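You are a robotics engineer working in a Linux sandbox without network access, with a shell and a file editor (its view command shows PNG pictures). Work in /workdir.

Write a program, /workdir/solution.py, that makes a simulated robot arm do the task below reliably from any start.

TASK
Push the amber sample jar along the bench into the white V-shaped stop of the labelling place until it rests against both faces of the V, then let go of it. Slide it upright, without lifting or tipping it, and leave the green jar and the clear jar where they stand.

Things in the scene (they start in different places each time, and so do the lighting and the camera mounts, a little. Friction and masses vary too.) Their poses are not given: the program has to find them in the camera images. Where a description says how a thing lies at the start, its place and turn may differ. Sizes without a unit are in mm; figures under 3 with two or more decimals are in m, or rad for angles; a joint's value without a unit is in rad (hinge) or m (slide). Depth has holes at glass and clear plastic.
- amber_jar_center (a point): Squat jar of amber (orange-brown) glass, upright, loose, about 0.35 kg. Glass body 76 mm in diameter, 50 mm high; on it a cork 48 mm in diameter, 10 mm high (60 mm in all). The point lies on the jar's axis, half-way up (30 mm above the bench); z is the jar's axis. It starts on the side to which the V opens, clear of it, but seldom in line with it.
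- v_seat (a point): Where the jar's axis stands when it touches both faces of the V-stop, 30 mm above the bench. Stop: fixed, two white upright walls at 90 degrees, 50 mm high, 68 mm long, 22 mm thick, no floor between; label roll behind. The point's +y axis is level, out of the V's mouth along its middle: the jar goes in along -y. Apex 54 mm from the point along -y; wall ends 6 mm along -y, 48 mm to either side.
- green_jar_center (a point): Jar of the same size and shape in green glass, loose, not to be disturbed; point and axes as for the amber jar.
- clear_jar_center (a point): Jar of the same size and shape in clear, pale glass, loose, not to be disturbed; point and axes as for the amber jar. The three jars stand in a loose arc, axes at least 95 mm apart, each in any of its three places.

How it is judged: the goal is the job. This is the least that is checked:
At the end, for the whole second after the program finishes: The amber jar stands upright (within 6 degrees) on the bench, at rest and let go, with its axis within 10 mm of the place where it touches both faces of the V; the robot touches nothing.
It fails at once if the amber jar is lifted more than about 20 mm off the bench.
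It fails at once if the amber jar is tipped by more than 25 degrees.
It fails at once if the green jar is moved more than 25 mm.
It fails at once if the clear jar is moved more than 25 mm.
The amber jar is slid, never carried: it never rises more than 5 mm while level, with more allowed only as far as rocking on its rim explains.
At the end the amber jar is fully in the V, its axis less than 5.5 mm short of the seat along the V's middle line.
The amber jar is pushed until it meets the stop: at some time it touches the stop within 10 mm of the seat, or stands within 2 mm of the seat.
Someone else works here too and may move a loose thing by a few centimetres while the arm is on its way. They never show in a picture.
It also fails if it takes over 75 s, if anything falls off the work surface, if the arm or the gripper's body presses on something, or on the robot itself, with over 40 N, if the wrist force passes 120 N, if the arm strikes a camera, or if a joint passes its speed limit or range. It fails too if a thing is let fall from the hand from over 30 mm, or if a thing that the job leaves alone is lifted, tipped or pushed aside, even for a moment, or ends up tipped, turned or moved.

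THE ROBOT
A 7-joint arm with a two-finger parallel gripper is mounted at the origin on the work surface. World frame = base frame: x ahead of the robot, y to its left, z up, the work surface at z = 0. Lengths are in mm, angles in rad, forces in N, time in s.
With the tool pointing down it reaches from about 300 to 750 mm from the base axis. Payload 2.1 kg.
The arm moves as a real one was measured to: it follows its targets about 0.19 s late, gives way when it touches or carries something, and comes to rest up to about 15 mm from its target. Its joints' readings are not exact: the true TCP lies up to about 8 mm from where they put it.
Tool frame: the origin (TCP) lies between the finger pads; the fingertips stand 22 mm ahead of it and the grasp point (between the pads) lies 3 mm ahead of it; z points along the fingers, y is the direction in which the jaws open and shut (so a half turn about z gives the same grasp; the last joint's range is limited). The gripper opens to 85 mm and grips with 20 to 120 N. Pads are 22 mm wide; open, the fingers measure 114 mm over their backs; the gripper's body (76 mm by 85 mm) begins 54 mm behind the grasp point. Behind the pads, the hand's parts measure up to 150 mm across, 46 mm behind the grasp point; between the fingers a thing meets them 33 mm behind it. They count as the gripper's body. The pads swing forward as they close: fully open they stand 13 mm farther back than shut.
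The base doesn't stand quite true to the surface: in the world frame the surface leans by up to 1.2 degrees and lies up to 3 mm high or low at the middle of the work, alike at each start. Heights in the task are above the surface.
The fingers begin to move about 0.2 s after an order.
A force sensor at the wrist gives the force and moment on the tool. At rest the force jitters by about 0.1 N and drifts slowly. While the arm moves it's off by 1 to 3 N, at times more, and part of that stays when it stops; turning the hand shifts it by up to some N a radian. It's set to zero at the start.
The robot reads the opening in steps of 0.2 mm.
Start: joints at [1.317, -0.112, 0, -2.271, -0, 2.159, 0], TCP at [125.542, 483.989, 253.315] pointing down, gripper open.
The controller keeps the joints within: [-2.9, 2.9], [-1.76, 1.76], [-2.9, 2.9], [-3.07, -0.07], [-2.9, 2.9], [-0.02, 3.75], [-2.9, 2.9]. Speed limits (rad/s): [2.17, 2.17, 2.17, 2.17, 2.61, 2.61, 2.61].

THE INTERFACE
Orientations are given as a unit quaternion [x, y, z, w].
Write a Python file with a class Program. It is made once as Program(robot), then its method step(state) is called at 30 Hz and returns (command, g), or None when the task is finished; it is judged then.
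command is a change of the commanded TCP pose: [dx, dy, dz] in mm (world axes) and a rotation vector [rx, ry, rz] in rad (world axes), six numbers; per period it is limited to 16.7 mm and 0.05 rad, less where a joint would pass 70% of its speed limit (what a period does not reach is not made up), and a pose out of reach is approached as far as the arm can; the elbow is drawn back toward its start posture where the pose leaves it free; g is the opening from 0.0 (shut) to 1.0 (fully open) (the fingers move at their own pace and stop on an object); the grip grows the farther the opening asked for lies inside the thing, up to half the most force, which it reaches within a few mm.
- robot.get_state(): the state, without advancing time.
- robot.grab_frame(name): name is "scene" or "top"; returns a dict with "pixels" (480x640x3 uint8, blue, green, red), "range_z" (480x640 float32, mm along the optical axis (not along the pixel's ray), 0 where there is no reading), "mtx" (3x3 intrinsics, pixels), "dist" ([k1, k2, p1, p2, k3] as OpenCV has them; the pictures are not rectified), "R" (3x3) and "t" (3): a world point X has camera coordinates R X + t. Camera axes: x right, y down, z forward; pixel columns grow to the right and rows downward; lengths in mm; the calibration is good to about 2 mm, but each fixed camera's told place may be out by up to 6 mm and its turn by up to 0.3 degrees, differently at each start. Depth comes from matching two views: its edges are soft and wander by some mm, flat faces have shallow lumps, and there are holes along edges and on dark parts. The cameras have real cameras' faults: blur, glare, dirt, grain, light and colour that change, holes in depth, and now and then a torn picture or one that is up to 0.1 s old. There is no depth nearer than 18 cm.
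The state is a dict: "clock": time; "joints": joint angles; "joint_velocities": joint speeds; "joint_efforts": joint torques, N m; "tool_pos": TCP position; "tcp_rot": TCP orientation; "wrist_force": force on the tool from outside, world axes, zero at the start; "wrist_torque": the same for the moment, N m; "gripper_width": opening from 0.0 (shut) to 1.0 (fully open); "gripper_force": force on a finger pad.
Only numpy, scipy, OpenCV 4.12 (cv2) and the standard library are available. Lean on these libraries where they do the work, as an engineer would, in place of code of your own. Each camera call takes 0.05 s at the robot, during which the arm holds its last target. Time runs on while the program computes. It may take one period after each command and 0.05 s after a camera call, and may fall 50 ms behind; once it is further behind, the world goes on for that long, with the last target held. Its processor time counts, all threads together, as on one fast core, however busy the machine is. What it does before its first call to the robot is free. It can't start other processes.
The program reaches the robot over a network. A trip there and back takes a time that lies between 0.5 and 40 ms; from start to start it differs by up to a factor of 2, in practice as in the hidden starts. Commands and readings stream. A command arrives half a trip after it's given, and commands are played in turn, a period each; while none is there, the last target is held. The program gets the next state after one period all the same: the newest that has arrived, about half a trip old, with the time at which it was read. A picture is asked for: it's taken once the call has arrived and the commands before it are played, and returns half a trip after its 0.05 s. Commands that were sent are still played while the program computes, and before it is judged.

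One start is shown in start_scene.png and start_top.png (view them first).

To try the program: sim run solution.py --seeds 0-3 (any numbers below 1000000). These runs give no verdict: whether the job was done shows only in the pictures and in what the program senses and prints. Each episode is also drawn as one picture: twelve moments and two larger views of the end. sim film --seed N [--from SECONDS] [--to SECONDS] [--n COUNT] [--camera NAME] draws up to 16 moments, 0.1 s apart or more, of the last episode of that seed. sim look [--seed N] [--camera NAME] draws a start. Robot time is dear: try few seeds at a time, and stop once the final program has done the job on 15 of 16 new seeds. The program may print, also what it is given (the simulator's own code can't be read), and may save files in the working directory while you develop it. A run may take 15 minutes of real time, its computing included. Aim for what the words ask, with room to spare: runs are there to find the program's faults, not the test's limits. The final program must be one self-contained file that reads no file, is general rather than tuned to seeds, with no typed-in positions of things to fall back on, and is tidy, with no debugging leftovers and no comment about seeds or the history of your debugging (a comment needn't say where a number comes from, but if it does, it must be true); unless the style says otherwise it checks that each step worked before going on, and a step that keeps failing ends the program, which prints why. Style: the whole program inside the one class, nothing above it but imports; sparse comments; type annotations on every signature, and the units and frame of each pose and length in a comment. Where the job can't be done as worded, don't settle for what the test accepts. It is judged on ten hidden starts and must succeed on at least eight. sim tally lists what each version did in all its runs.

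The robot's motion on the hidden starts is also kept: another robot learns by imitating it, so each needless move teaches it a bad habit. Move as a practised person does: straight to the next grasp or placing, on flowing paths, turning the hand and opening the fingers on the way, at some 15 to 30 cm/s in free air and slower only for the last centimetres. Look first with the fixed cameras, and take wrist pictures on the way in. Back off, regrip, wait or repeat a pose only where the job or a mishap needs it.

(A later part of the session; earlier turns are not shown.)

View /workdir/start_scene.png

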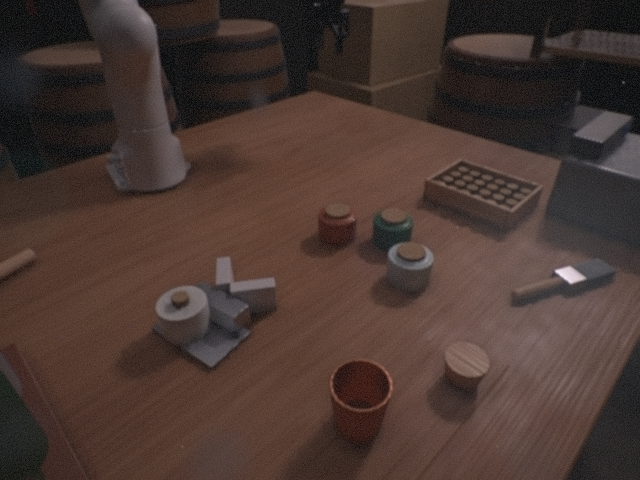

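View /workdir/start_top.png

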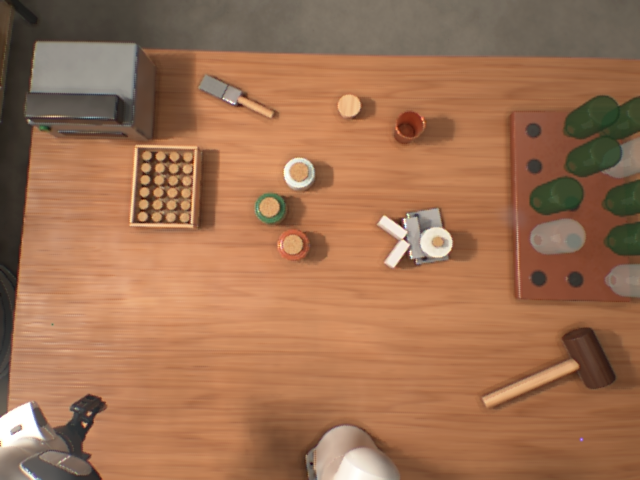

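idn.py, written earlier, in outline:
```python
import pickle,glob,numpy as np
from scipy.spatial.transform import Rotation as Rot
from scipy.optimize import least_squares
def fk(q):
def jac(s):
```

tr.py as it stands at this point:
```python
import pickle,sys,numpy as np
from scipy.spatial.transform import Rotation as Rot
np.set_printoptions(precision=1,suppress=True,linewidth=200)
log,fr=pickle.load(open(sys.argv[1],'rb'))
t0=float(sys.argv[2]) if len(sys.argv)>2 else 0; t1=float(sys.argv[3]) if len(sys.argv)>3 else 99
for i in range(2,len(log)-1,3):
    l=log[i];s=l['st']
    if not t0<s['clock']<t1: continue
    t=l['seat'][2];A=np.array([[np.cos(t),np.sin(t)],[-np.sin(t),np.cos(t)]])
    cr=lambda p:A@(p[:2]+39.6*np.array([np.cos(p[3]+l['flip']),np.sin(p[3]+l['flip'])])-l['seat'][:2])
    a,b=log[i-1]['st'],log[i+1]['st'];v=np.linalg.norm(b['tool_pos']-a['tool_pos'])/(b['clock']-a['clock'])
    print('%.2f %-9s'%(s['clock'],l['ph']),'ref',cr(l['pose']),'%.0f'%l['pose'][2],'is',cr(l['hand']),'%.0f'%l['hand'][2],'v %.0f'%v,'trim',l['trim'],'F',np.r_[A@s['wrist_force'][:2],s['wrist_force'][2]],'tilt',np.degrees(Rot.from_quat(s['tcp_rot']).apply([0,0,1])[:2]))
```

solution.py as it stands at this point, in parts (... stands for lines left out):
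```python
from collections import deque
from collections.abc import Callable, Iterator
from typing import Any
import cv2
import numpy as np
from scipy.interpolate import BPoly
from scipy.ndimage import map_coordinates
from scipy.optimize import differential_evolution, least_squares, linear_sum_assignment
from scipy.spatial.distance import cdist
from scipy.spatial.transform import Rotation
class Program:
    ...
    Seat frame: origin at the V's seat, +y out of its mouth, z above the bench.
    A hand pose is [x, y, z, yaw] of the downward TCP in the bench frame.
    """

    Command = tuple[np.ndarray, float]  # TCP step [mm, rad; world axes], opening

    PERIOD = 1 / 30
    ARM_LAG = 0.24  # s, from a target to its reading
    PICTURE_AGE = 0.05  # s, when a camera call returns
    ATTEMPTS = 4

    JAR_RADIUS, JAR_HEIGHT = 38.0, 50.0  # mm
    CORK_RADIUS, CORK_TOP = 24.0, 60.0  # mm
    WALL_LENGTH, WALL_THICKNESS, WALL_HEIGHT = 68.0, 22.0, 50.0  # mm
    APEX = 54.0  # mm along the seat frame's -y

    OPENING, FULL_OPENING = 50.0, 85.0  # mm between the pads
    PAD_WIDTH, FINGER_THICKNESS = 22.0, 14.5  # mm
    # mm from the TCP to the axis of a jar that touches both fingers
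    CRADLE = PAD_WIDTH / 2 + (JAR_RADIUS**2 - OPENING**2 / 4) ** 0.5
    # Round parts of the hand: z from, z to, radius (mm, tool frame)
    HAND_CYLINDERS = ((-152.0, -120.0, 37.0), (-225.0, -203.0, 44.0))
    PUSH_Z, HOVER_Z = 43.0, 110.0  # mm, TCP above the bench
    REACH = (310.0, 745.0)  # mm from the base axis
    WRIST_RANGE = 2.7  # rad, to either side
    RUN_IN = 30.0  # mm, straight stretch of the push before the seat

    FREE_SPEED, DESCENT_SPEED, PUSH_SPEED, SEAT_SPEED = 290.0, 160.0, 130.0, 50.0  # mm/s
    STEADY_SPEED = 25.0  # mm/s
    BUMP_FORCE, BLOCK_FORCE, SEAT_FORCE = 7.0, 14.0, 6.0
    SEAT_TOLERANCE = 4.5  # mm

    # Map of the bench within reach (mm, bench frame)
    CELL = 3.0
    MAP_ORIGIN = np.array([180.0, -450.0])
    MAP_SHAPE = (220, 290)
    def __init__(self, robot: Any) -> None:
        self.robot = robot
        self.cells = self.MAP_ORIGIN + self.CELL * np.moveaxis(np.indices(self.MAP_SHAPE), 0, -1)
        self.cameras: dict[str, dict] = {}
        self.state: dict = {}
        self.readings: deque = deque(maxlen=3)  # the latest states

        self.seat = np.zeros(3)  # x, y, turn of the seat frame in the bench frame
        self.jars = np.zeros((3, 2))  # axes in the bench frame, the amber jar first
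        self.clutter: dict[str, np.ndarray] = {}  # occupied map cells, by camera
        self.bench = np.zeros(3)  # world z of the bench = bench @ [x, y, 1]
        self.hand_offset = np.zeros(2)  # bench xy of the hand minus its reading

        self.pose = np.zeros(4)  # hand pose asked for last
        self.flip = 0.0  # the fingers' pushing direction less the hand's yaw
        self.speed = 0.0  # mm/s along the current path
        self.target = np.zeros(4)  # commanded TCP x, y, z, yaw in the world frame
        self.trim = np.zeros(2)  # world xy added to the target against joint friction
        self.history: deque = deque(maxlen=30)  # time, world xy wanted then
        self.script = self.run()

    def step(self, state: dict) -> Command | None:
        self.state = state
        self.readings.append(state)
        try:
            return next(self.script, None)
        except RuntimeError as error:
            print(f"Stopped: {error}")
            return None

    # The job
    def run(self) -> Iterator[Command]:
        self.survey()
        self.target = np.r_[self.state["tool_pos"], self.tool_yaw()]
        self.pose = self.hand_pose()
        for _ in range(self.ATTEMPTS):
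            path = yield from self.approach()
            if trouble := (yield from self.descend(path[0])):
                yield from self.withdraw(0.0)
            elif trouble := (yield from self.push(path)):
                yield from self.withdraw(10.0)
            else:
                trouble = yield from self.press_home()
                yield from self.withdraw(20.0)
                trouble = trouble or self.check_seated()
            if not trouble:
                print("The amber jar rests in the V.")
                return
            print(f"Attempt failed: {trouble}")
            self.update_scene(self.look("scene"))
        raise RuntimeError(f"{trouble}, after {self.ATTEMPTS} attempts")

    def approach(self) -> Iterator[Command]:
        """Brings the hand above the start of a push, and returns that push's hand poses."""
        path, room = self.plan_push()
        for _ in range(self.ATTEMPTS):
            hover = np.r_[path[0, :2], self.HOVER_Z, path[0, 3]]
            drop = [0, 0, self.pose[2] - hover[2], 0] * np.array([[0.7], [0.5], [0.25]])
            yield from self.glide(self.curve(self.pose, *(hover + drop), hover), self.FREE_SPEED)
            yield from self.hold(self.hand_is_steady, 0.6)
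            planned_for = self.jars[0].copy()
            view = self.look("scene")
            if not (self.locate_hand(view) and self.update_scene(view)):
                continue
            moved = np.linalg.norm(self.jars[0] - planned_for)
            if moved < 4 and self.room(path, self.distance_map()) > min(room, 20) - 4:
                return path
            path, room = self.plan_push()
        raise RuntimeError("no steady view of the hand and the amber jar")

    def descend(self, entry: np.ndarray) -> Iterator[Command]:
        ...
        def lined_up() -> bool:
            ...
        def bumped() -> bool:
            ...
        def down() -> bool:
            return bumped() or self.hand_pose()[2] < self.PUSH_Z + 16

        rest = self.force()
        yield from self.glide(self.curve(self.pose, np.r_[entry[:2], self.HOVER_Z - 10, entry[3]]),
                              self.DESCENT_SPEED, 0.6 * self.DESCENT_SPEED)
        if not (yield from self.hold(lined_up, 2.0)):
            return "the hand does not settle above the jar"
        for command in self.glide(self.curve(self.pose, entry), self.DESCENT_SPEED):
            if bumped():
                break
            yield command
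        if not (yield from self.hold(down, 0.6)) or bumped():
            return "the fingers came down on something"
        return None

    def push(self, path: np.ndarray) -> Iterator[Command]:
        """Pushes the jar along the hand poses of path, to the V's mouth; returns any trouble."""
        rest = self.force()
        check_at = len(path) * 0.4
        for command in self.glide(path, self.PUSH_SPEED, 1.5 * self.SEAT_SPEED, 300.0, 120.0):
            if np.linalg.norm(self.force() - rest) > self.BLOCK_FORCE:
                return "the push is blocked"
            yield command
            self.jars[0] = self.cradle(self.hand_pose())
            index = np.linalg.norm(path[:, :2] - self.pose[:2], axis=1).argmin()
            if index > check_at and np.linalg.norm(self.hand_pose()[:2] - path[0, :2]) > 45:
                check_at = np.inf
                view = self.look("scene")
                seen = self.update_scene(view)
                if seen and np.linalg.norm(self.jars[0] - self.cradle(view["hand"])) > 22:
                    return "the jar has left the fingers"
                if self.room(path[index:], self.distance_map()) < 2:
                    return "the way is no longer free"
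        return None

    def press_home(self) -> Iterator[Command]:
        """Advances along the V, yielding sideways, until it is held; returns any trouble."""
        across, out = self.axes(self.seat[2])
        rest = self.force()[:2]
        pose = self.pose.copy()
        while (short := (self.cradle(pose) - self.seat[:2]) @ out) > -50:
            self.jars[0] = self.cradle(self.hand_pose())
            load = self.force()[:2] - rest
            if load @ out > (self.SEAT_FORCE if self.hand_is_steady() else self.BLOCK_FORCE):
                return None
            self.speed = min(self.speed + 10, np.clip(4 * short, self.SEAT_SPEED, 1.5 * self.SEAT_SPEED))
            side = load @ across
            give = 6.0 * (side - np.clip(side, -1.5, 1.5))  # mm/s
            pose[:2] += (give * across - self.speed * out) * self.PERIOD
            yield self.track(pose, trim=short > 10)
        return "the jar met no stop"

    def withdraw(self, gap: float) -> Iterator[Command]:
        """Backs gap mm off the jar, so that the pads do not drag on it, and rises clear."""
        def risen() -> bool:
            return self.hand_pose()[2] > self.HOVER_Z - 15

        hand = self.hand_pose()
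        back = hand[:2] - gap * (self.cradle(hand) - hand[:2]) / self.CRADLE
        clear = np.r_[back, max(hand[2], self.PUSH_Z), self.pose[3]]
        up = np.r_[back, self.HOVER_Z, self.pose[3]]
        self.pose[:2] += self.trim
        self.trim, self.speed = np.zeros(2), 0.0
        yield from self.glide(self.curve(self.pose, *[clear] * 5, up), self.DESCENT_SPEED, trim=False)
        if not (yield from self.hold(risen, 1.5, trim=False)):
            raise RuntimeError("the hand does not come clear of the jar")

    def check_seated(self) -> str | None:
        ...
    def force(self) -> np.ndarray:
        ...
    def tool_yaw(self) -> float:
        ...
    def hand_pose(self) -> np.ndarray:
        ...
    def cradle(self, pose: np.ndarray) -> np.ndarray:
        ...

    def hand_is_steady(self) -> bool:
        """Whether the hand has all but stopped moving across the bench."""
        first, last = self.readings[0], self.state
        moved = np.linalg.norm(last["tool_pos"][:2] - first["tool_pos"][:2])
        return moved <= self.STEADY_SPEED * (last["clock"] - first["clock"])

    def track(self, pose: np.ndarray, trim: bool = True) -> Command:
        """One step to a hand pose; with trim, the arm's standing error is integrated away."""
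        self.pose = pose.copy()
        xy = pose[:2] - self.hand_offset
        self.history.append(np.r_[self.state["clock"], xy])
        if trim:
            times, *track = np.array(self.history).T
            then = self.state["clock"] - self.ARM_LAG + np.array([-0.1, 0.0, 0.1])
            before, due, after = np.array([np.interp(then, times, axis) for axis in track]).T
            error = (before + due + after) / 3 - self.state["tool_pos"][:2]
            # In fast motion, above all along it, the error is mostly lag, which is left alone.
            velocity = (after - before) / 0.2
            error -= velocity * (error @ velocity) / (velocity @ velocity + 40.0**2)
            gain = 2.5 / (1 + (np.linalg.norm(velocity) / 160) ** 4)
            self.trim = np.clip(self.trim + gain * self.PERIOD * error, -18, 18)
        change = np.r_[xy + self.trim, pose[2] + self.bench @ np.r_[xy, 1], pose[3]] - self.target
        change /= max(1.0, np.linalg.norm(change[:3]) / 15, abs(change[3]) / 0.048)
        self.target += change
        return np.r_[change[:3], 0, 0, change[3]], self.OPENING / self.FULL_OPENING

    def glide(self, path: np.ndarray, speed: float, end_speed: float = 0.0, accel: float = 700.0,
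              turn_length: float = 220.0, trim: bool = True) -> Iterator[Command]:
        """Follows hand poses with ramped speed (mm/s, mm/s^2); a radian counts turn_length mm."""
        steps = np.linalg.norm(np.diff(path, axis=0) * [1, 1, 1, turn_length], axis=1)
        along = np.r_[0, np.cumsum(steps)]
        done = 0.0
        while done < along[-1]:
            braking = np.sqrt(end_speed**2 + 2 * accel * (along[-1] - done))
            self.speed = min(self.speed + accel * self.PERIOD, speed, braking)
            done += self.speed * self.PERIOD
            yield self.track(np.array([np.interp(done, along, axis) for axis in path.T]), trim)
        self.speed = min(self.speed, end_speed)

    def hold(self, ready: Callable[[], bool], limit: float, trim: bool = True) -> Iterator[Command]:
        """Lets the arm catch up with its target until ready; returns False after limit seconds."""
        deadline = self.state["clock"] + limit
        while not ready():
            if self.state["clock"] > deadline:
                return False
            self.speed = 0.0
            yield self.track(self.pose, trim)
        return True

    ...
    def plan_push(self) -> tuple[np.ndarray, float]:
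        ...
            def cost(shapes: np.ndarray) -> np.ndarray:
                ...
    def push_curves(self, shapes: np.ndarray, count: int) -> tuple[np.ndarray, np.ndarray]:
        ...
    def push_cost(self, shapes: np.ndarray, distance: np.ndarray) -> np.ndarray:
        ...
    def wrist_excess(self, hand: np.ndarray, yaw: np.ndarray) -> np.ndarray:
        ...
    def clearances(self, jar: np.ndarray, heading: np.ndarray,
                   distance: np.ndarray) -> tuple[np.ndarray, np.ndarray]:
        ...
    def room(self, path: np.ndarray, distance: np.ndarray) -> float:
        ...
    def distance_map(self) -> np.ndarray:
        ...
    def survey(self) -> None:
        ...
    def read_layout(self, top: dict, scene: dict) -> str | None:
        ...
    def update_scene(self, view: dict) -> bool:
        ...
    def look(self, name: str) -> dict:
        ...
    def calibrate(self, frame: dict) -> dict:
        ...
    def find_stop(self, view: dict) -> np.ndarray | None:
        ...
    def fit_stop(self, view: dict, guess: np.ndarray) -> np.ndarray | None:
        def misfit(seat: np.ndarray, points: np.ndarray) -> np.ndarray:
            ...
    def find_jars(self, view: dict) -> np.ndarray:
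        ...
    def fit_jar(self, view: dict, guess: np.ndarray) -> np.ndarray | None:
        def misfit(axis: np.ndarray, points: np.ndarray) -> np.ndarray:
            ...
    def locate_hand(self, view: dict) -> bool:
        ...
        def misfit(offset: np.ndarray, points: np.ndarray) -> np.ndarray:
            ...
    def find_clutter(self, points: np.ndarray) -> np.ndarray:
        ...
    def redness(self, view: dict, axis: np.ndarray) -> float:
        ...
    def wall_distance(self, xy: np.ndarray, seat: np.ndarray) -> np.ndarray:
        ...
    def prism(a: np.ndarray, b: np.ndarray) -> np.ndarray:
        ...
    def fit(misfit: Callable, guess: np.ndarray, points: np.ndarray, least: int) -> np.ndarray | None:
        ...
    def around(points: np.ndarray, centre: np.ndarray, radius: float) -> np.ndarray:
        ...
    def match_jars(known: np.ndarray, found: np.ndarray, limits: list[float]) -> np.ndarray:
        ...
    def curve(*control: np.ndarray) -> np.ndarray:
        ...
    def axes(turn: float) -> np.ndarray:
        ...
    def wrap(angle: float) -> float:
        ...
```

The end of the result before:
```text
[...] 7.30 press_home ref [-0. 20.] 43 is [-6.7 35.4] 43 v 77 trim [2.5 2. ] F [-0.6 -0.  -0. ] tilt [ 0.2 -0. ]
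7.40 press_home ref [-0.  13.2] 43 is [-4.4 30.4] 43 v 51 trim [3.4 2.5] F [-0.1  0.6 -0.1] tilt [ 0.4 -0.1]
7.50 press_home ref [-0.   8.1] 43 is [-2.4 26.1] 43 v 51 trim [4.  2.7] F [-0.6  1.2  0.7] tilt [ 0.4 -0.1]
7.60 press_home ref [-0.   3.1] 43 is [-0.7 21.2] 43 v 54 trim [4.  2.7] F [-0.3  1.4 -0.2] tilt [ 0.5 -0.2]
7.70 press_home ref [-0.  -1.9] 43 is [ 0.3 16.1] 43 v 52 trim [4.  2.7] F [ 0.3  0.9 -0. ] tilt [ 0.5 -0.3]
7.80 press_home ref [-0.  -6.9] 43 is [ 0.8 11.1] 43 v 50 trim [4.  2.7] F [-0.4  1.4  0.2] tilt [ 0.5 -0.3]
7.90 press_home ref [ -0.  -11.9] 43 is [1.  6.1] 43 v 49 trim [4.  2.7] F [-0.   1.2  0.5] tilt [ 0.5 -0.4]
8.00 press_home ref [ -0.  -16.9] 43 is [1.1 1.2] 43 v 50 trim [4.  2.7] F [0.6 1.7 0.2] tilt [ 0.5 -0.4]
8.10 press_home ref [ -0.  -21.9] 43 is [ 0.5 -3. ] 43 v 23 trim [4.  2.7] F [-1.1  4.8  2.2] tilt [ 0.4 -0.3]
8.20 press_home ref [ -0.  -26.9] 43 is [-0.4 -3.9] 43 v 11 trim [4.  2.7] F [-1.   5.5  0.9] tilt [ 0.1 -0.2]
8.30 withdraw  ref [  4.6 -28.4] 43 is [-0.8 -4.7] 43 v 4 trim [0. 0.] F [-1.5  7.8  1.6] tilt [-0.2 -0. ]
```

```bash
cd /workdir; cat > idn4.py <<'E'
from idn import *
q0=np.array([1.317, -0.112, 0, -2.271, -0, 2.159, 0])
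D=[];A=[];B=[]
for r in runs:
    t=np.array([s['clock'] for s,c in r])
    k=np.r_[True,np.diff(t)>0.01]; r=[x for x,y in zip(r,k) if y];t=t[k];C=np.array([c for s,c in r]);J=np.array([jac(s) for s,c in r])
    q=np.array([s['joints'] for s,c in r]);qd=np.gradient(q,t,axis=0)
    X=np.array([s['tool_pos'] for s,c in r]);Rm=Rot.from_quat([s['tcp_rot'] for s,c in r]);F=np.array([s['wrist_force'] for s,c in r])
    P=np.linalg.pinv(J);N=np.eye(7)-P@J
    nd=(N@(q0-q)[...,None])[...,0];A.append(nd);B.append((N@qd[...,None])[...,0])
    tw=(J@qd[...,None]);tw[:,3:5]=0
    D.append((t,C,J,(P@tw)[...,0],nd,X,Rm,F,np.gradient(np.gradient(X,t,axis=0),t,axis=0)/1000))
A=np.vstack(A).ravel();B=np.vstack(B).ravel();k=A@B/(A@A);print('null',k,B.std(),(B-k*A).std())
def res(x,mode,show=False):
    out=[]
    for t,C,J,qp,nd,X,Rm,F,acc in D:
        qd=qp+x[15]*nd
        c=np.array([np.interp(t-x[0],t,C[:,k]) for k in range(4)]).T
        Rt=Rot.from_euler('xz',np.c_[np.full(len(t),np.pi),c[:,3]])
        e=np.c_[(c[:,:3]-X)/1000,(Rt*Rm.inv()).as_rotvec()]
        sg=np.tanh(qd/0.02); JT=J.transpose(0,2,1)
        K=np.diag([40,30,50,25,35,25,10.])+JT@np.diag(np.repeat(x[16:18],3))@J
        Dm=np.diag(x[8:15])+JT@np.diag(np.repeat(x[18:20],3))@J*mode
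        tau=sg*x[1:8]+(Dm@qd[...,None])[...,0]+(JT[:,:,:3]@(x[21]*acc-x[20]*F)[...,None])[...,0]
        dq=np.linalg.solve(K,tau[...,None])
        r=(e-(J@dq)[...,0])*[1000,1000,1000,100,100,200]
        m=(abs(qd[:,[1,3,5]])>0.01).all(1)&(np.gradient(t)<0.04); out.append(r[m])
    out=np.vstack(out)
    if show: print(len(out),out.std(0),out.mean(0))
    return np.r_[out.ravel(),(x[1:8]-.55)*15,(x[8:15]-[4,6,5,5,3,2,1.])*2]
for mode in (0,1):
    r=least_squares(res,np.r_[0.1,np.ones(7)*.5,[4,6,5,5,3,2,1.],k,150,8,10,1,.5,2],args=(mode,),loss='soft_l1',f_scale=2); print(r.x[0],r.x[1:15].reshape(2,7),r.x[15:]);res(r.x,mode,True)
E
python3 idn4.py
```

```text
null -0.15527556971019438 0.04413624294571141 0.039939850768233386
Traceback (most recent call last):
  File "/workdir/idn4.py", line 32, in <module>
    r=least_squares(res,np.r_[0.1,np.ones(7)*.5,[4,6,5,5,3,2,1.],k,150,8,10,1,.5,2],args=(mode,),loss='soft_l1',f_scale=2); print(r.x[0],r.x[1:15].reshape(2,7),r.x[15:]);res(r.x,mode,True)
ValueError: could not broadcast input array from shape (6200,) into shape (6206,)
```

```bash
cd /workdir; python3 - <<'E'
s=open('idn4.py').read()
s=s.replace("(P@tw)[...,0],nd,","(P@tw)[...,0],B[-1],").replace("qd=qp+x[15]*nd","qd=qp+(mode>>1)*nd").replace("@J*mode","@J*(mode&1)").replace("abs(qd[:,[1,3,5]])","abs(qp[:,[1,3,5]])").replace("in (0,1):","in (0,1,2,3):")
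open('idn4.py','w').write(s)
E
python3 idn4.py
```

```text
null -0.15527556971019438 0.04413624294571141 0.039939850768233386
0.14981355258486964 [[0.09 0.48 0.27 0.45 0.14 0.25 0.1 ]
 [6.26 4.4  5.93 5.29 4.22 3.39 0.95]] [-1367.28   106.38     0.43  -204.46     1.       0.26     0.84]
1030 [2.07 2.   1.88 0.76 0.86 1.33] [ 0.72 -0.46  1.83  0.14 -0.63  0.25]
0.13983298819755452 [[0.1  0.55 0.2  0.49 0.15 0.27 0.11]
 [6.03 4.54 6.48 5.84 4.59 3.8  1.02]] [ -8.8  146.18   0.02   5.09  -0.03   0.32   1.18]
1030 [2.   1.86 1.86 0.8  0.89 1.25] [ 0.79 -0.35  1.94  0.16 -0.64  0.24]
0.14579844790767407 [[0.08 0.49 0.27 0.45 0.29 0.25 0.08]
 [6.65 4.51 5.18 5.42 3.47 3.5  1.01]] [-408.21  103.71    0.39    2.69    1.      0.25    1.  ]
1030 [2.03 2.05 1.85 0.77 0.85 1.27] [ 0.67 -0.23  1.78  0.18 -0.58  0.34]
0.13079102944604187 [[0.11 0.57 0.31 0.48 0.33 0.29 0.1 ]
 [7.05 4.84 5.61 6.1  3.92 3.95 1.14]] [ -5.94 143.46   0.96   5.26   0.07   0.31   1.45]
1030 [1.97 1.9  1.84 0.81 0.89 1.17] [ 0.76 -0.17  1.88  0.19 -0.61  0.34]
```

```bash
cd /workdir; python3 - <<'E'
s=open('solution.py').read()
def rep(a,b):
    global s
    assert s.count(a)==1,a
    s=s.replace(a,b)
def between(a,b,new):
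    global s
    i=s.index(a); j=s.index(b,i); s=s[:i]+new+s[j:]
between('    def track(self','    def glide','''    def track(self, pose: np.ndarray, trim: np.ndarray | float = 1.0) -> Command:
        """One step to a hand pose; trim (a factor or a 2x2 projection) admits errors to correct."""
        lead = self.lead((pose - self.pose) / self.PERIOD)
        self.pose = pose.copy()
        xy = pose[:2] - self.hand_offset
        self.history.append(np.r_[self.state["clock"], xy])
        times, *track = np.array(self.history).T
        then = self.state["clock"] - self.ARM_LAG + np.array([-0.1, 0.0, 0.1])
        before, due, after = np.array([np.interp(then, times, axis) for axis in track]).T
        error = (before + due + after) / 3 - self.state["tool_pos"][:2]
        # In fast motion, above all along it, the error is mostly lag, which is left alone.
        velocity = (after - before) / 0.2
        error -= velocity * (error @ velocity) / (velocity @ velocity + 30.0**2)
        gain = 2.0 / (1 + (np.linalg.norm(velocity) / 160) ** 4)
        self.trim = np.clip(self.trim + gain * self.PERIOD * np.dot(trim, error), -15, 15)
        change = np.r_[xy + self.trim, pose[2] + self.bench @ np.r_[xy, 1], pose[3]] + lead - self.target
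        change /= max(1.0, np.linalg.norm(change[:3]) / 15, abs(change[3]) / 0.048)
        self.target += change
        return np.r_[change[:3], 0, 0, change[3]], self.OPENING / self.FULL_OPENING

    def lead(self, velocity: np.ndarray) -> np.ndarray:
        """How far (world mm, yaw) the target must run ahead for the soft joints to keep the path."""
        frame, axes, origins = np.eye(3), [], [np.zeros(3)]
        for (offset, rise, twist), angle in zip(self.LINKS, self.state["joints"]):
            origin = origins[-1] + offset * frame[:, 0]
            frame = frame @ Rotation.from_euler("XZ", [twist * np.pi / 2, angle]).as_matrix()
            axes.append(frame[:, 2])
            origins.append(origin + rise * frame[:, 2])
        linear = np.cross(axes, self.state["tool_pos"] - origins[1:]).T
        jacobian = np.vstack([linear / 1000, np.transpose(axes)])
        rates = np.linalg.pinv(jacobian) @ np.r_[velocity[:3] / 1000, 0, 0, velocity[3]]
        self.sliding = np.clip(self.sliding + rates * self.PERIOD / 0.003, -1, 1)
        stiffness = np.diag(self.JOINT_STIFFNESS) + self.TOOL_STIFFNESS * jacobian[:3].T @ jacobian[:3]
        give = np.linalg.solve(stiffness, self.sliding * self.JOINT_FRICTION + rates * self.JOINT_DAMPING)
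        return np.r_[linear @ give, jacobian[5] @ give] - self.SMOOTHING * velocity

''')
rep('trim: bool = True) -> Iterator[Command]:\n        """Follows','trim: float = 1.0) -> Iterator[Command]:\n        """Follows')
rep('limit: float, trim: bool = True)','limit: float, trim: float = 1.0)')
s=s.replace('trim=False','trim=0.0')
rep('''        self.pose[:2] += self.trim
        self.trim, self.speed = np.zeros(2), 0.0
''','''        self.speed = 0.0
''')
rep('''*[clear] * 5, up), self.DESCENT_SPEED,''','''*[clear] * 5, up), self.WITHDRAW_SPEED,''')
rep('''    STEADY_SPEED = 25.0  # mm/s''','''    WITHDRAW_SPEED, STEADY_SPEED = 220.0, 25.0  # mm/s''')
rep('''    ARM_LAG = 0.24  # s, from a target to its reading
''','''    ARM_LAG = 0.25  # s, from a target to its reading
    SMOOTHING = 0.1  # s, the part of the joints' own lag that is kept
''')
rep('''    PUSH_Z, HOVER''','''    # Modified Denavit-Hartenberg links: a (mm), d (mm), alpha (quarter turns)
    LINKS = ((0, 333, 0), (0, 0, -1), (0, 316, 1), (82.5, 0, 1), (-82.5, 384, -1), (0, 0, 1), (88, 0, 1))
    JOINT_STIFFNESS = (40.0, 30.0, 50.0, 25.0, 35.0, 25.0, 10.0)  # N m/rad
    JOINT_DAMPING = (6.3, 4.4, 5.9, 5.3, 4.2, 3.4, 1.0)  # N m s/rad
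    JOINT_FRICTION = (0.15, 0.5, 0.27, 0.45, 0.15, 0.25, 0.1)  # N m
    TOOL_STIFFNESS = 110.0  # N/m
    PUSH_Z, HOVER''')
rep('''        self.history: deque''','''        self.sliding = np.zeros(7)  # share of each joint's friction that is taken up
        self.history: deque''')
rep('(-152.0, -120.0, 37.0), (-225.0, -203.0, 44.0)','(-152.0, -120.0, 38.5), (-225.0, -203.0, 45.5)')
rep('7.0, 14.0, 6.0','7.0, 15.0, 8.0')
between('        pose = self.pose.copy()\n        while (short','        return "the jar met','''        pose = self.pose.copy()
        while (self.cradle(pose) - self.seat[:2]) @ out > -60:
            self.jars[0] = self.cradle(self.hand_pose())
            side, resistance = (self.force()[:2] - rest) @ np.c_[across, out]
            if resistance > (self.SEAT_FORCE if self.hand_is_steady() else self.BLOCK_FORCE):
                return None
            # The jar arrives gently; from then on the target only loads the arm's spring.
            self.speed = self.SEAT_SPEED * (1.6 if resistance > self.SEAT_FORCE / 2 else 1.0)
            give = 6.0 * (side - np.clip(side, -1.5, 1.5))  # mm/s
            pose[:2] += (give * across - self.speed * out) * self.PERIOD
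            yield self.track(pose, np.outer(across, across))
''')
rep('self.PUSH_SPEED, 1.5 * self.SEAT_SPEED','self.PUSH_SPEED, self.SEAT_SPEED')
rep('290.0, 160.0, 130.0, 50.0','290.0, 160.0, 130.0, 55.0')
between('''                view = self.look("scene")
                seen =''','        return None\n\n    def press','''                if trouble := self.check_push(path[index:]):
                    return trouble
        return None

    def check_push(self, ahead: np.ndarray) -> str | None:
        """Looks whether the jar is cradled and the hand poses ahead are still free."""
        view = self.look("scene")
        if self.update_scene(view):
            stray = self.jars[0] - self.cradle(view["hand"])
            if np.linalg.norm(stray) > 22:
                return "the jar has left the fingers"
            # The cradled jar shows where the hand really is; along the push the picture may be late.
            sideways = self.axes(view["hand"][3])[1]
            self.hand_offset = self.hand_offset + 0.7 * np.clip(stray @ sideways, -4, 4) * sideways
        if self.room(ahead, self.distance_map()) < 2:
            return "the way is no longer free"
''')
rep('accel: float = 700.0','accel: float = 600.0')
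open('solution.py','w').write(s)
E
cat > err.py <<'E'
import pickle,sys,numpy as np
np.set_printoptions(precision=1,suppress=True,linewidth=200)
for f in sys.argv[1:]:
    log,_=pickle.load(open(f,'rb'));o=[]
    cr=lambda p,l:p[:2]+39.6*np.array([np.cos(p[3]+l['flip']),np.sin(p[3]+l['flip'])])
    d=[l for l in log if l['ph']=='descend'];e=d[-1]['pose'][:2]
    de=max(np.linalg.norm(l['hand'][:2]-e) for l in d if l['hand'][2]<82)
    P=[l for l in log if l['ph'] in('push','press_home')];R=np.array([cr(l['pose'],l) for l in P])
    R=np.vstack([np.linspace(a,b,8) for a,b in zip(R,R[1:])])
    x=np.array([np.linalg.norm(R-cr(l['hand'],l),axis=1).min() for l in P]);z=[l['hand'][2] for l in P[6:]]
    st=[l['st'] for l in log if l['ph'] in ('approach','descend','push')];t=np.array([s['clock'] for s in st]);X=np.array([s['tool_pos'] for s in st])
    v=np.linalg.norm(np.diff(X,axis=0),axis=1)/np.maximum(np.diff(t),1e-3);m=t[1:]>1
    print(f,'descent err %.1f'%de,'push xtrack max %.1f'%x.max(),'z %.0f..%.0f'%(min(z),max(z)),'time below 30mm/s %.2f'%np.diff(t)[m&(v<30)].sum(),'descend %.2f'%(d[-1]['st']['clock']-d[0]['st']['clock']))
E
python3 err.py data/r*.pkl; mkdir -p old; mv data/r*.pkl old; cat solution.py tail.py > dev.py; sim run dev.py --seeds 14,31,34; python3 err.py data/r*.pkl;python3 tr.py data/r624*
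```

```text
data/r544_-89.pkl descent err 1.2 push xtrack max 7.9 z 40..46 time below 30mm/s 0.27 descend 0.98
data/r565_-16.pkl descent err 3.9 push xtrack max 5.7 z 37..48 time below 30mm/s 0.53 descend 1.20
data/r597_-181.pkl descent err 3.7 push xtrack max 4.5 z 39..50 time below 30mm/s 0.70 descend 1.20
data/r624_-22.pkl descent err 1.4 push xtrack max 7.5 z 35..43 time below 30mm/s 0.37 descend 1.12
data/r636_-107.pkl descent err 191.0 push xtrack max 9.4 z 39..58 time below 30mm/s 3.55 descend 7.21
data/r642_-134.pkl descent err 0.7 push xtrack max 9.2 z 38..40 time below 30mm/s 0.20 descend 1.05
seed 14: ran (10.78 s, 0.12 s of it while the program computed)
  peaks (forces smoothed over 0.04 s; joint_speed as a share of its limit): {'wrist_N': 13.24, 'joint_speed': 0.5}
  printed:
    0.11 layout None [624.  -22.1  21.1] [662.9 249.3 467.1 109.2 673.6 104. ] [-1.4 -1.5]
    0.11 plan room 17.6 [681.6 300.6  43.   70.1] len 308
    2.99 hand True [-6.8  6.8] at [  4.7 -15.5   4.9  -0. ]
    2.99 update True [ 0.2 -0.6  0.2  0.1  0.3  0.1] in cradle [ 6.6 -0.4]
    2.99 approach done  F [ 0.3 -0.5 -1.4] cradle in seat [134.7 253.4] z 107.3
    4.16 descend done  F [-0.4  0.3  0. ] cradle in seat [143.2 250.9] z 55.7
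    5.72 update True [-1.1 -0.6  0.3  0.1 -0.3 -0.3] in cradle [-0.7 -0.3]
    7.42 push done  F [-0.3  0.2 -0.5] cradle in seat [-4.6 42. ] z 40.1
    8.49 press_home done  F [-4.7  7.5  2. ] cradle in seat [-0.7 -2.7] z 40.2
    9.43 withdraw done  F [-0.  -0.   0.1] cradle in seat [ 2.1 20.4] z 95.8
    9.48  FINAL jar in seat frame [-0.9 -0.1]
    The amber jar rests in the V.
    9.48 end
    /workdir/data/r624_-22.pkl
seed 31: ran (11.65 s, 0.23 s of it while the program computed)
  peaks (forces smoothed over 0.04 s; joint_speed as a share of its limit): {'wrist_N': 16.84, 'joint_speed': 0.36}; upsets: ['amber_jar was moved 18 mm at 2.5 s']
  printed:
    0.11 layout None [ 636.1 -106.6    8.4] [570.1 107.3 444.4 126.7 536.2 211.9] [-5.7 -1.5]
    0.11 plan room 16.6 [515.7 116.5  43.   -9.7] len 228
    3.14 hand True [-2.1  2.5] at [ 1.2 -8.8  8.4 -0. ]
    3.14 update True [ 0.5 18.6  0.  -0.7  0.6  0.8] in cradle [12.7 24.8]
    3.14 plan room 15.3 [518.7 111.4  43.   15.6] len 258
    4.12 hand True [-1.3  2. ] at [ 4.1  1.  -4.7 -0. ]
    4.12 update True [-0.4 -0.5 -0.4 -0.   0.5 -0.3] in cradle [10.2 -0.9]
    4.12 approach done  F [ 0.5 -0.8  0.1] cradle in seat [-42. 241.] z 105.5
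    4.83 descend done  F [ 0.2 -0.5 -0.4] cradle in seat [-45.3 236.3] z 58.6
    7.09 update True [ 4.9 -3.1  0.2  0.4  0.   0. ] in cradle [2.2 4.6]
    8.16 push done  F [-0.8  0.5  1.9] cradle in seat [ 2.7 43.7] z 41.5
    9.29 press_home done  F [-0.9 10.9  1.6] cradle in seat [ 1.7 -1.5] z 41.6
    10.29 withdraw done  F [-0.7 -0.4  1.1] cradle in seat [ 0.4 16.8] z 100.0
    10.35  FINAL jar in seat frame [0.1 1.2]
    The amber jar rests in the V.
    10.35 end
    /workdir/data/r636_-107.pkl
seed 34: ran (11.15 s, 0.12 s of it while the program computed)
  peaks (forces smoothed over 0.04 s; joint_speed as a share of its limit): {'wrist_N': 15.11, 'joint_speed': 0.29}
  printed:
    0.11 layout None [544.2 -89.2   1.6] [449.  234.7 684.4 155.6 483.2 124.8] [1.1 1.2]
    0.11 plan room 19.6 [394.1 243.4  43.   -9. ] len 414
    2.61 hand True [-7.  -3.3] at [ 9.  -0.8 13.8  0. ]
    2.61 update True [-0.3  0.  -0.2  0.1 -0.3 -0.6] in cradle [13.1  3.6]
    2.61 approach done  F [ 0.7 -0.2 -0. ] cradle in seat [-107.7  321.8] z 115.7
    3.51 descend done  F [ 0.2 -0.1  0.1] cradle in seat [-102.5  331.4] z 58.2
    5.77 update True [-1.1  1.6 -0.3 -0.2  0.2  0.3] in cradle [-2.4 -1. ]
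    7.73 push done  F [0.2 0.6 0.7] cradle in seat [-0.3 35.5] z 40.6
    8.87 press_home done  F [0.1 9.6 0.7] cradle in seat [-1.1 -6. ] z 40.7
    9.80 withdraw done  F [1.2 0.5 0.5] cradle in seat [ 0.1 13.4] z 97.1
    9.85  FINAL jar in seat frame [1.3 0.2]
    The amber jar rests in the V.
    9.85 end
    /workdir/data/r544_-89.pkl
seed 14 drawn, picture: /workdir/pics/film_18_14.png
seed 31 drawn, picture: /workdir/pics/film_18_31.png
seed 34 drawn, picture: /workdir/pics/film_18_34.png
3 run
data/r544_-89.pkl descent err 2.8 push xtrack max 4.3 z 37..42 time below 30mm/s 0.23 descend 0.92
data/r624_-22.pkl descent err 1.0 push xtrack max 3.4 z 34..40 time below 30mm/s 0.37 descend 1.19
data/r636_-107.pkl descent err 1.9 push xtrack max 5.2 z 36..42 time below 30mm/s 0.99 descend 0.72
0.30 approach  ref [-305.3  615.3] 260 is [-308.4  617.8] 260 v 0 trim [ 0.1 -0. ] F [0.1 0.1 0. ] tilt [-0.  -0.1]
0.40 approach  ref [-297.6  609. ] 259 is [-308.4  617.8] 260 v 2 trim [ 0.3 -0.1] F [0.1 0.2 0. ] tilt [-0.  -0.1]
0.50 approach  ref [-285.3  599. ] 258 is [-307.8  616.8] 260 v 28 trim [ 0.6 -0.1] F [-0.4  1.  -0. ] tilt [-0.  -0.1]
0.60 approach  ref [-268.4  585.3] 256 is [-304.2  613.1] 259 v 82 trim [ 0.7 -0. ] F [-1.3  0.7 -0.4] tilt [-0.1 -0.2]
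0.70 approach  ref [-247.2  568. ] 254 is [-295.3  605.7] 258 v 150 trim [0.8 0.1] F [-1.1  1.3 -0.7] tilt [-0.2 -0.3]
0.80 approach  ref [-224.9  549.9] 252 is [-281.1  594.1] 258 v 217 trim [0.8 0.2] F [-0.6  1.   0.5] tilt [-0.4 -0.3]
0.90 approach  ref [-202.7  531.9] 249 is [-262.8  577.9] 257 v 273 trim [0.8 0.2] F [-0.1  1.  -0.3] tilt [-0.5 -0.3]
1.00 approach  ref [-180.4  513.8] 247 is [-241.8  558.6] 254 v 299 trim [0.9 0.3] F [0.2 1.  0.4] tilt [-0.7 -0.2]
1.10 approach  ref [-158.1  495.7] 244 is [-219.6  539. ] 249 v 300 trim [0.9 0.3] F [-0.2 -0.3  0.1] tilt [-0.8 -0.2]
1.20 approach  ref [-135.9  477.6] 241 is [-196.1  521.2] 246 v 296 trim [0.9 0.4] F [-0.9  0.  -0.2] tilt [-0.7 -0.2]
1.30 approach  ref [-113.7  459.6] 238 is [-172.5  504. ] 244 v 293 trim [0.9 0.5] F [ 0.4 -0.5 -1.2] tilt [-0.5 -0.2]
1.40 approach  ref [-91.4 441.5] 235 is [-149.3  486.4] 242 v 294 trim [0.9 0.5] F [-0.8  0.2  0.4] tilt [-0.3 -0.3]
1.50 approach  ref [-69.2 423.5] 232 is [-126.4  468.5] 239 v 292 trim [1.  0.5] F [ 0.2 -0.6 -0. ] tilt [ 0.  -0.5]
1.60 approach  ref [-47.  405.5] 228 is [-103.8  451. ] 236 v 289 trim [1.  0.5] F [ 0.1 -0.6 -0.3] tilt [ 0.2 -0.5]
1.70 approach  ref [-24.9 387.5] 224 is [-80.9 433.8] 233 v 292 trim [1.  0.5] F [ 0.  -0.1 -0.1] tilt [ 0.4 -0.4]
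1.80 approach  ref [ -2.7 369.5] 220 is [-57.6 416.4] 229 v 296 trim [0.9 0.5] F [ 0.5 -0.3  0.2] tilt [ 0.6 -0.2]
1.90 approach  ref [ 19.3 351.6] 216 is [-34.3 398.8] 225 v 297 trim [0.9 0.5] F [-0.1 -0.5  0.3] tilt [ 0.8 -0. ]
2.00 approach  ref [ 41.4 333.7] 211 is [-11.6 380.9] 221 v 291 trim [0.9 0.4] F [ 0.3  0.  -0.8] tilt [1.1 0.1]
2.10 approach  ref [ 63.2 315.9] 205 is [ 10.4 362.8] 217 v 291 trim [0.9 0.3] F [ 0.5  0.7 -0.5] tilt [1.2 0.1]
2.20 approach  ref [ 84.9 298.3] 198 is [ 32.6 344.4] 213 v 295 trim [0.9 0.3] F [0.3 0.3 0.4] tilt [ 1.2 -0. ]
2.30 approach  ref [106.1 281.1] 189 is [ 54.8 325.7] 208 v 296 trim [0.9 0.3] F [0.1 0.6 0.6] tilt [ 1.3 -0.2]
2.40 approach  ref [126. 265.] 175 is [ 77.  307.3] 203 v 291 trim [0.9 0.2] F [0.1 0.7 0. ] tilt [ 1.3 -0.4]
2.50 approach  ref [139.9 253.7] 155 is [ 98.7 289.9] 196 v 286 trim [0.8 0.2] F [0.1 0.5 0.1] tilt [ 1.2 -0.5]
2.60 approach  ref [143.5 250.8] 135 is [119.7 273.2] 187 v 284 trim [0.8 0.1] F [1.  0.6 1.7] tilt [ 1.1 -0.7]
2.70 approach  ref [143.8 250.5] 120 is [136.4 257.7] 171 v 272 trim [0.8 0. ] F [ 2.2 -0.7  2.1] tilt [ 1.1 -0.7]
2.80 approach  ref [143.8 250.5] 111 is [139.3 246.4] 146 v 269 trim [0.9 0.7] F [ 0.3 -1.5  0.2] tilt [ 0.1 -1.1]
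2.90 approach  ref [143.8 250.5] 110 is [138.7 242.8] 122 v 204 trim [1.1 2.4] F [ 0.1 -0.8 -1.5] tilt [-0.6 -1.2]
3.06 descend   ref [141.1 256.8] 107 is [134.7 256.2] 101 v 78 trim [1.8 3.6] F [-0.3  0.1 -1.9] tilt [-0.9 -1.1]
3.16 descend   ref [143.8 250.5] 100 is [135.2 260.2] 99 v 48 trim [2.7 4. ] F [-0.4  0.4 -1. ] tilt [-1.  -0.9]
3.26 descend   ref [143.8 250.5] 100 is [141. 263.] 102 v 80 trim [3.2 3.6] F [-0.   0.9  0. ] tilt [-0.4 -0.4]
3.36 descend   ref [143.8 250.5] 100 is [145.9 262. ] 103 v 44 trim [2.7 2.5] F [0.6 0.6 0.7] tilt [-0. -0.]
3.46 descend   ref [143.8 250.5] 100 is [146.2 257.6] 100 v 57 trim [2.2 1.3] F [ 0.2 -0.1 -0. ] tilt [-0.2  0. ]
3.56 descend   ref [143.8 250.5] 98 is [145.5 253.8] 97 v 36 trim [2.1 0.4] F [-0.  -0.1 -0.4] tilt [-0.4 -0. ]
3.66 descend   ref [143.8 250.5] 90 is [145.1 251.9] 96 v 11 trim [ 2. -0.] F [-0.3  0.2 -0.4] tilt [-0.5  0. ]
3.76 descend   ref [143.8 250.5] 76 is [145.1 251.4] 96 v 9 trim [ 1.8 -0.3] F [ 0.1 -0.1  0.1] tilt [-0.6  0. ]
3.86 descend   ref [143.8 250.5] 60 is [144.4 251.5] 93 v 46 trim [ 1.7 -0.5] F [0.3 0.2 0.7] tilt [-0.8  0. ]
3.96 descend   ref [143.8 250.5] 48 is [144.  251.6] 86 v 105 trim [ 1.7 -0.7] F [ 0.4 -0.1  1.2] tilt [-0.9 -0. ]
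4.06 descend   ref [143.8 250.5] 43 is [144.  251.4] 73 v 159 trim [ 1.7 -0.9] F [0.5 0.1 0.3] tilt [-0.9 -0. ]
4.16 push      ref [143.6 250.3] 43 is [143.2 250.9] 56 v 167 trim [ 1.8 -1. ] F [-0.7  0.5 -0.2] tilt [-1.  -0.1]
4.26 push      ref [141.6 248. ] 43 is [141.5 250.2] 41 v 112 trim [ 2.2 -0.9] F [-0.7  1.  -1.7] tilt [-1.  -0.2]
4.36 push      ref [137.7 243.5] 43 is [140.2 249.7] 35 v 22 trim [ 2.7 -0.6] F [-0.4 -0.  -1.3] tilt [-1.1 -0.3]
4.46 push      ref [132.2 237.8] 43 is [140.7 248.8] 35 v 23 trim [ 3.1 -0.5] F [ 0.4  0.4 -0.2] tilt [-0.9 -0.3]
4.56 push      ref [125.4 232.8] 43 is [139.9 246.2] 37 v 47 trim [ 3.3 -0.6] F [0.4 0.9 0. ] tilt [-0.6 -0.2]
4.66 push      ref [116.9 227.4] 43 is [136.5 241.8] 38 v 69 trim [ 3.1 -0.6] F [ 0.3  0.6 -0.2] tilt [-0.6 -0.2]
4.76 push      ref [107.2 221.9] 43 is [131.6 236.9] 39 v 77 trim [ 2.8 -0.6] F [ 1.5  0.5 -0.5] tilt [-0.4 -0.1]
4.86 push      ref [ 96.5 216.4] 43 is [124.9 232.1] 39 v 90 trim [ 2.3 -0.5] F [ 1.1  1.4 -0. ] tilt [-0.3 -0.1]
4.96 push      ref [ 85.1 210.8] 43 is [116.5 226.8] 39 v 108 trim [ 2.  -0.4] F [ 0.8  0.9 -0.6] tilt [-0.2 -0.2]
5.06 push      ref [ 73.4 205.2] 43 is [106.5 220.9] 39 v 121 trim [ 1.8 -0.3] F [ 1.4 -0.2 -0.9] tilt [-0.2 -0.3]
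5.16 push      ref [ 61.9 199.5] 43 is [ 95.5 214.7] 39 v 129 trim [ 1.6 -0.2] F [ 1.3  0.3 -0.6] tilt [-0.2 -0.4]
5.26 push      ref [ 51.1 193.7] 43 is [ 83.9 208.3] 39 v 135 trim [ 1.5 -0.1] F [ 0.6  0.2 -1. ] tilt [-0.3 -0.4]
5.36 push      ref [ 41.2 187.9] 43 is [ 72.  201.9] 39 v 134 trim [1.3 0. ] F [ 1.  -0.  -0.8] tilt [-0.4 -0.4]
5.46 push      ref [ 32.6 182. ] 43 is [ 60.5 195.8] 39 v 127 trim [1.  0.2] F [ 0.4  0.1 -1.2] tilt [-0.5 -0.4]
5.56 push      ref [ 25.2 176. ] 43 is [ 49.9 190.4] 39 v 118 trim [0.8 0.4] F [ 1.1 -0.1 -1. ] tilt [-0.6 -0.3]
5.66 push      ref [ 18.8 170.1] 43 is [ 34.4 181.9] 39 v 107 trim [0.7 0.4] F [ 0.4  0.7 -1.6] tilt [-0.7 -0.3]
5.83 push      ref [ 13.4 164.1] 43 is [ 26.9 177.2] 39 v 81 trim [0.7 0.4] F [-0.4 -0.3 -1.3] tilt [-0.9 -0.2]
5.92 push      ref [  8.7 157.9] 43 is [ 21.8 173.1] 39 v 68 trim [0.8 0.2] F [-0.   0.9 -0.9] tilt [-0.9 -0.2]
6.03 push      ref [  4.7 151.5] 43 is [ 17.4 168.8] 39 v 73 trim [ 0.9 -0. ] F [ 0.6  1.  -0.1] tilt [-0.9 -0.2]
6.12 push      ref [  1.3 144.8] 43 is [ 13.1 163.6] 39 v 79 trim [ 1.1 -0.3] F [ 0.5  1.3 -0.7] tilt [-1.  -0.2]
6.22 push      ref [ -1.6 137.7] 43 is [  8.9 157.4] 39 v 86 trim [ 1.3 -0.5] F [ 1.2  0.6 -1. ] tilt [-1.  -0.2]
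6.33 push      ref [ -4. 130.] 43 is [  5.  150.5] 39 v 88 trim [ 1.5 -0.7] F [-0.6  1.  -1. ] tilt [-1.1 -0.1]
6.42 push      ref [ -5.8 121.7] 43 is [  1.7 143.3] 39 v 87 trim [ 1.6 -0.8] F [ 0.3  1.1 -0.2] tilt [-1.1 -0.1]
6.53 push      ref [ -7.1 112.7] 43 is [ -1.  135.8] 39 v 88 trim [ 1.6 -0.8] F [ 1.1  1.3 -0.6] tilt [-1.2 -0.1]
6.62 push      ref [ -7.7 103. ] 43 is [ -3.2 128. ] 39 v 89 trim [ 1.7 -0.9] F [ 0.8  1.3 -0.5] tilt [-1.2 -0.1]
6.72 push      ref [-7.6 92.4] 43 is [ -4.9 119.8] 39 v 93 trim [ 1.7 -1. ] F [ 0.   1.6 -0.3] tilt [-1.2 -0. ]
6.83 push      ref [-6.9 81.2] 43 is [ -5.9 110.8] 39 v 99 trim [ 1.7 -1. ] F [-0.2  1.2 -1.1] tilt [-1.3 -0. ]
6.92 push      ref [-5.6 69.4] 43 is [ -6.2 101. ] 39 v 105 trim [ 1.7 -1.1] F [-0.1  1.2 -0.4] tilt [-1.3  0. ]
7.03 push      ref [-3.7 56.9] 43 is [-6.2 90.3] 39 v 112 trim [ 1.6 -1.1] F [ 0.2  1.8 -0.2] tilt [-1.3  0. ]
7.12 push      ref [-1.6 44.2] 43 is [-6.7 79.3] 40 v 117 trim [ 1.7 -1.1] F [-0.1  1.  -0.5] tilt [-1.2  0. ]
7.22 push      ref [-0.3 34.8] 43 is [-6.8 67.7] 40 v 121 trim [ 1.9 -1.1] F [-0.2  1.4 -0.7] tilt [-1.1  0. ]
7.33 push      ref [-0.  31.1] 43 is [-6. 55.] 40 v 133 trim [ 2.2 -0.9] F [-0.3  1.6 -0.2] tilt [-0.8  0.1]
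7.42 press_home ref [ 0.  28.2] 43 is [-4.6 42. ] 40 v 119 trim [ 2.5 -0.8] F [-0.3 -0.3 -0.5] tilt [-0.4 -0. ]
7.53 press_home ref [ 0.  22.7] 43 is [-3.1 33.1] 40 v 70 trim [ 2.8 -0.7] F [-0.5  0.2 -0. ] tilt [ 0.  -0.1]
7.62 press_home ref [ 0.  17.2] 43 is [-0.8 28.9] 40 v 39 trim [ 3.1 -0.6] F [-0.6  1.4  0.2] tilt [ 0.3 -0.2]
7.72 press_home ref [ 0.  11.7] 43 is [ 0.6 25.9] 40 v 35 trim [ 3.2 -0.5] F [ 0.1  1.4 -0.3] tilt [ 0.4 -0.2]
7.83 press_home ref [0.  6.2] 43 is [ 1.5 22.1] 40 v 43 trim [ 3.2 -0.6] F [0.3 1.6 0.1] tilt [ 0.4 -0.2]
7.92 press_home ref [0.  0.7] 43 is [ 1.9 17.4] 40 v 52 trim [ 2.9 -0.6] F [0.4 1.6 0.1] tilt [ 0.5 -0.3]
8.03 press_home ref [ 0.  -4.8] 43 is [ 1.9 12. ] 40 v 56 trim [ 2.7 -0.7] F [0.5 1.6 0.4] tilt [ 0.5 -0.4]
8.12 press_home ref [  0.  -10.3] 43 is [1.8 6.3] 40 v 58 trim [ 2.3 -0.9] F [0.4 1.5 0.3] tilt [ 0.5 -0.4]
8.22 press_home ref [  0.  -15.8] 43 is [1.5 0.5] 40 v 46 trim [ 2.1 -1. ] F [-0.3  3.1  1.5] tilt [ 0.5 -0.4]
8.32 press_home ref [  0.  -23.5] 43 is [-0.  -1.4] 40 v 16 trim [ 2. -1.] F [-1.3  5.1  1.1] tilt [ 0.1 -0.2]
8.43 press_home ref [  0.  -32.3] 43 is [-0.8 -2.5] 40 v 5 trim [ 2.1 -0.9] F [-1.4  8.   1.9] tilt [-0.1 -0.1]
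8.53 withdraw  ref [ -0.1 -33.2] 43 is [-0.7 -2.8] 40 v 5 trim [ 2.2 -0.9] F [-1.5 10.5  2. ] tilt [-0.4  0.1]
8.62 withdraw  ref [ -0.2 -25.2] 43 is [-0.8 -3.3] 40 v 2 trim [ 2.2 -0.9] F [-0.8 13.8  1.4] tilt [-0.7  0.5]
8.72 withdraw  ref [ -0.4 -11.3] 43 is [-1.  -3.1] 40 v 2 trim [ 2.2 -0.9] F [-0.7 11.7  1.7] tilt [-0.8  0.7]
8.82 withdraw  ref [-0.8  8.7] 43 is [-0.9 -2.8] 40 v 5 trim [ 2.2 -0.9] F [-1.2  8.8  1.8] tilt [-0.8  0.7]
8.93 withdraw  ref [-0.9 17.3] 58 is [-1.1 -2. ] 40 v 15 trim [ 2.2 -0.9] F [ 0.8  1.6 -0.2] tilt [-0.8  0.7]
9.03 withdraw  ref [-0.9 17.3] 80 is [-2.5  1.8] 40 v 81 trim [ 2.2 -0.9] F [ 0.6 -0.9 -0.6] tilt [-0.9  0.7]
9.12 withdraw  ref [-0.9 17.3] 97 is [-4.8 11.4] 44 v 121 trim [ 2.2 -0.9] F [-0.8  0.8 -2.2] tilt [-1.1  0.7]
9.22 withdraw  ref [-0.9 17.3] 107 is [-2.  18.5] 57 v 184 trim [ 2.2 -0.9] F [ 0.   0.6 -1.3] tilt [-0.4  0.7]
9.32 withdraw  ref [-0.9 17.3] 110 is [ 1.1 20.9] 77 v 209 trim [ 2.2 -0.9] F [ 0.6  0.9 -0.3] tilt [0.1 0.7]
```

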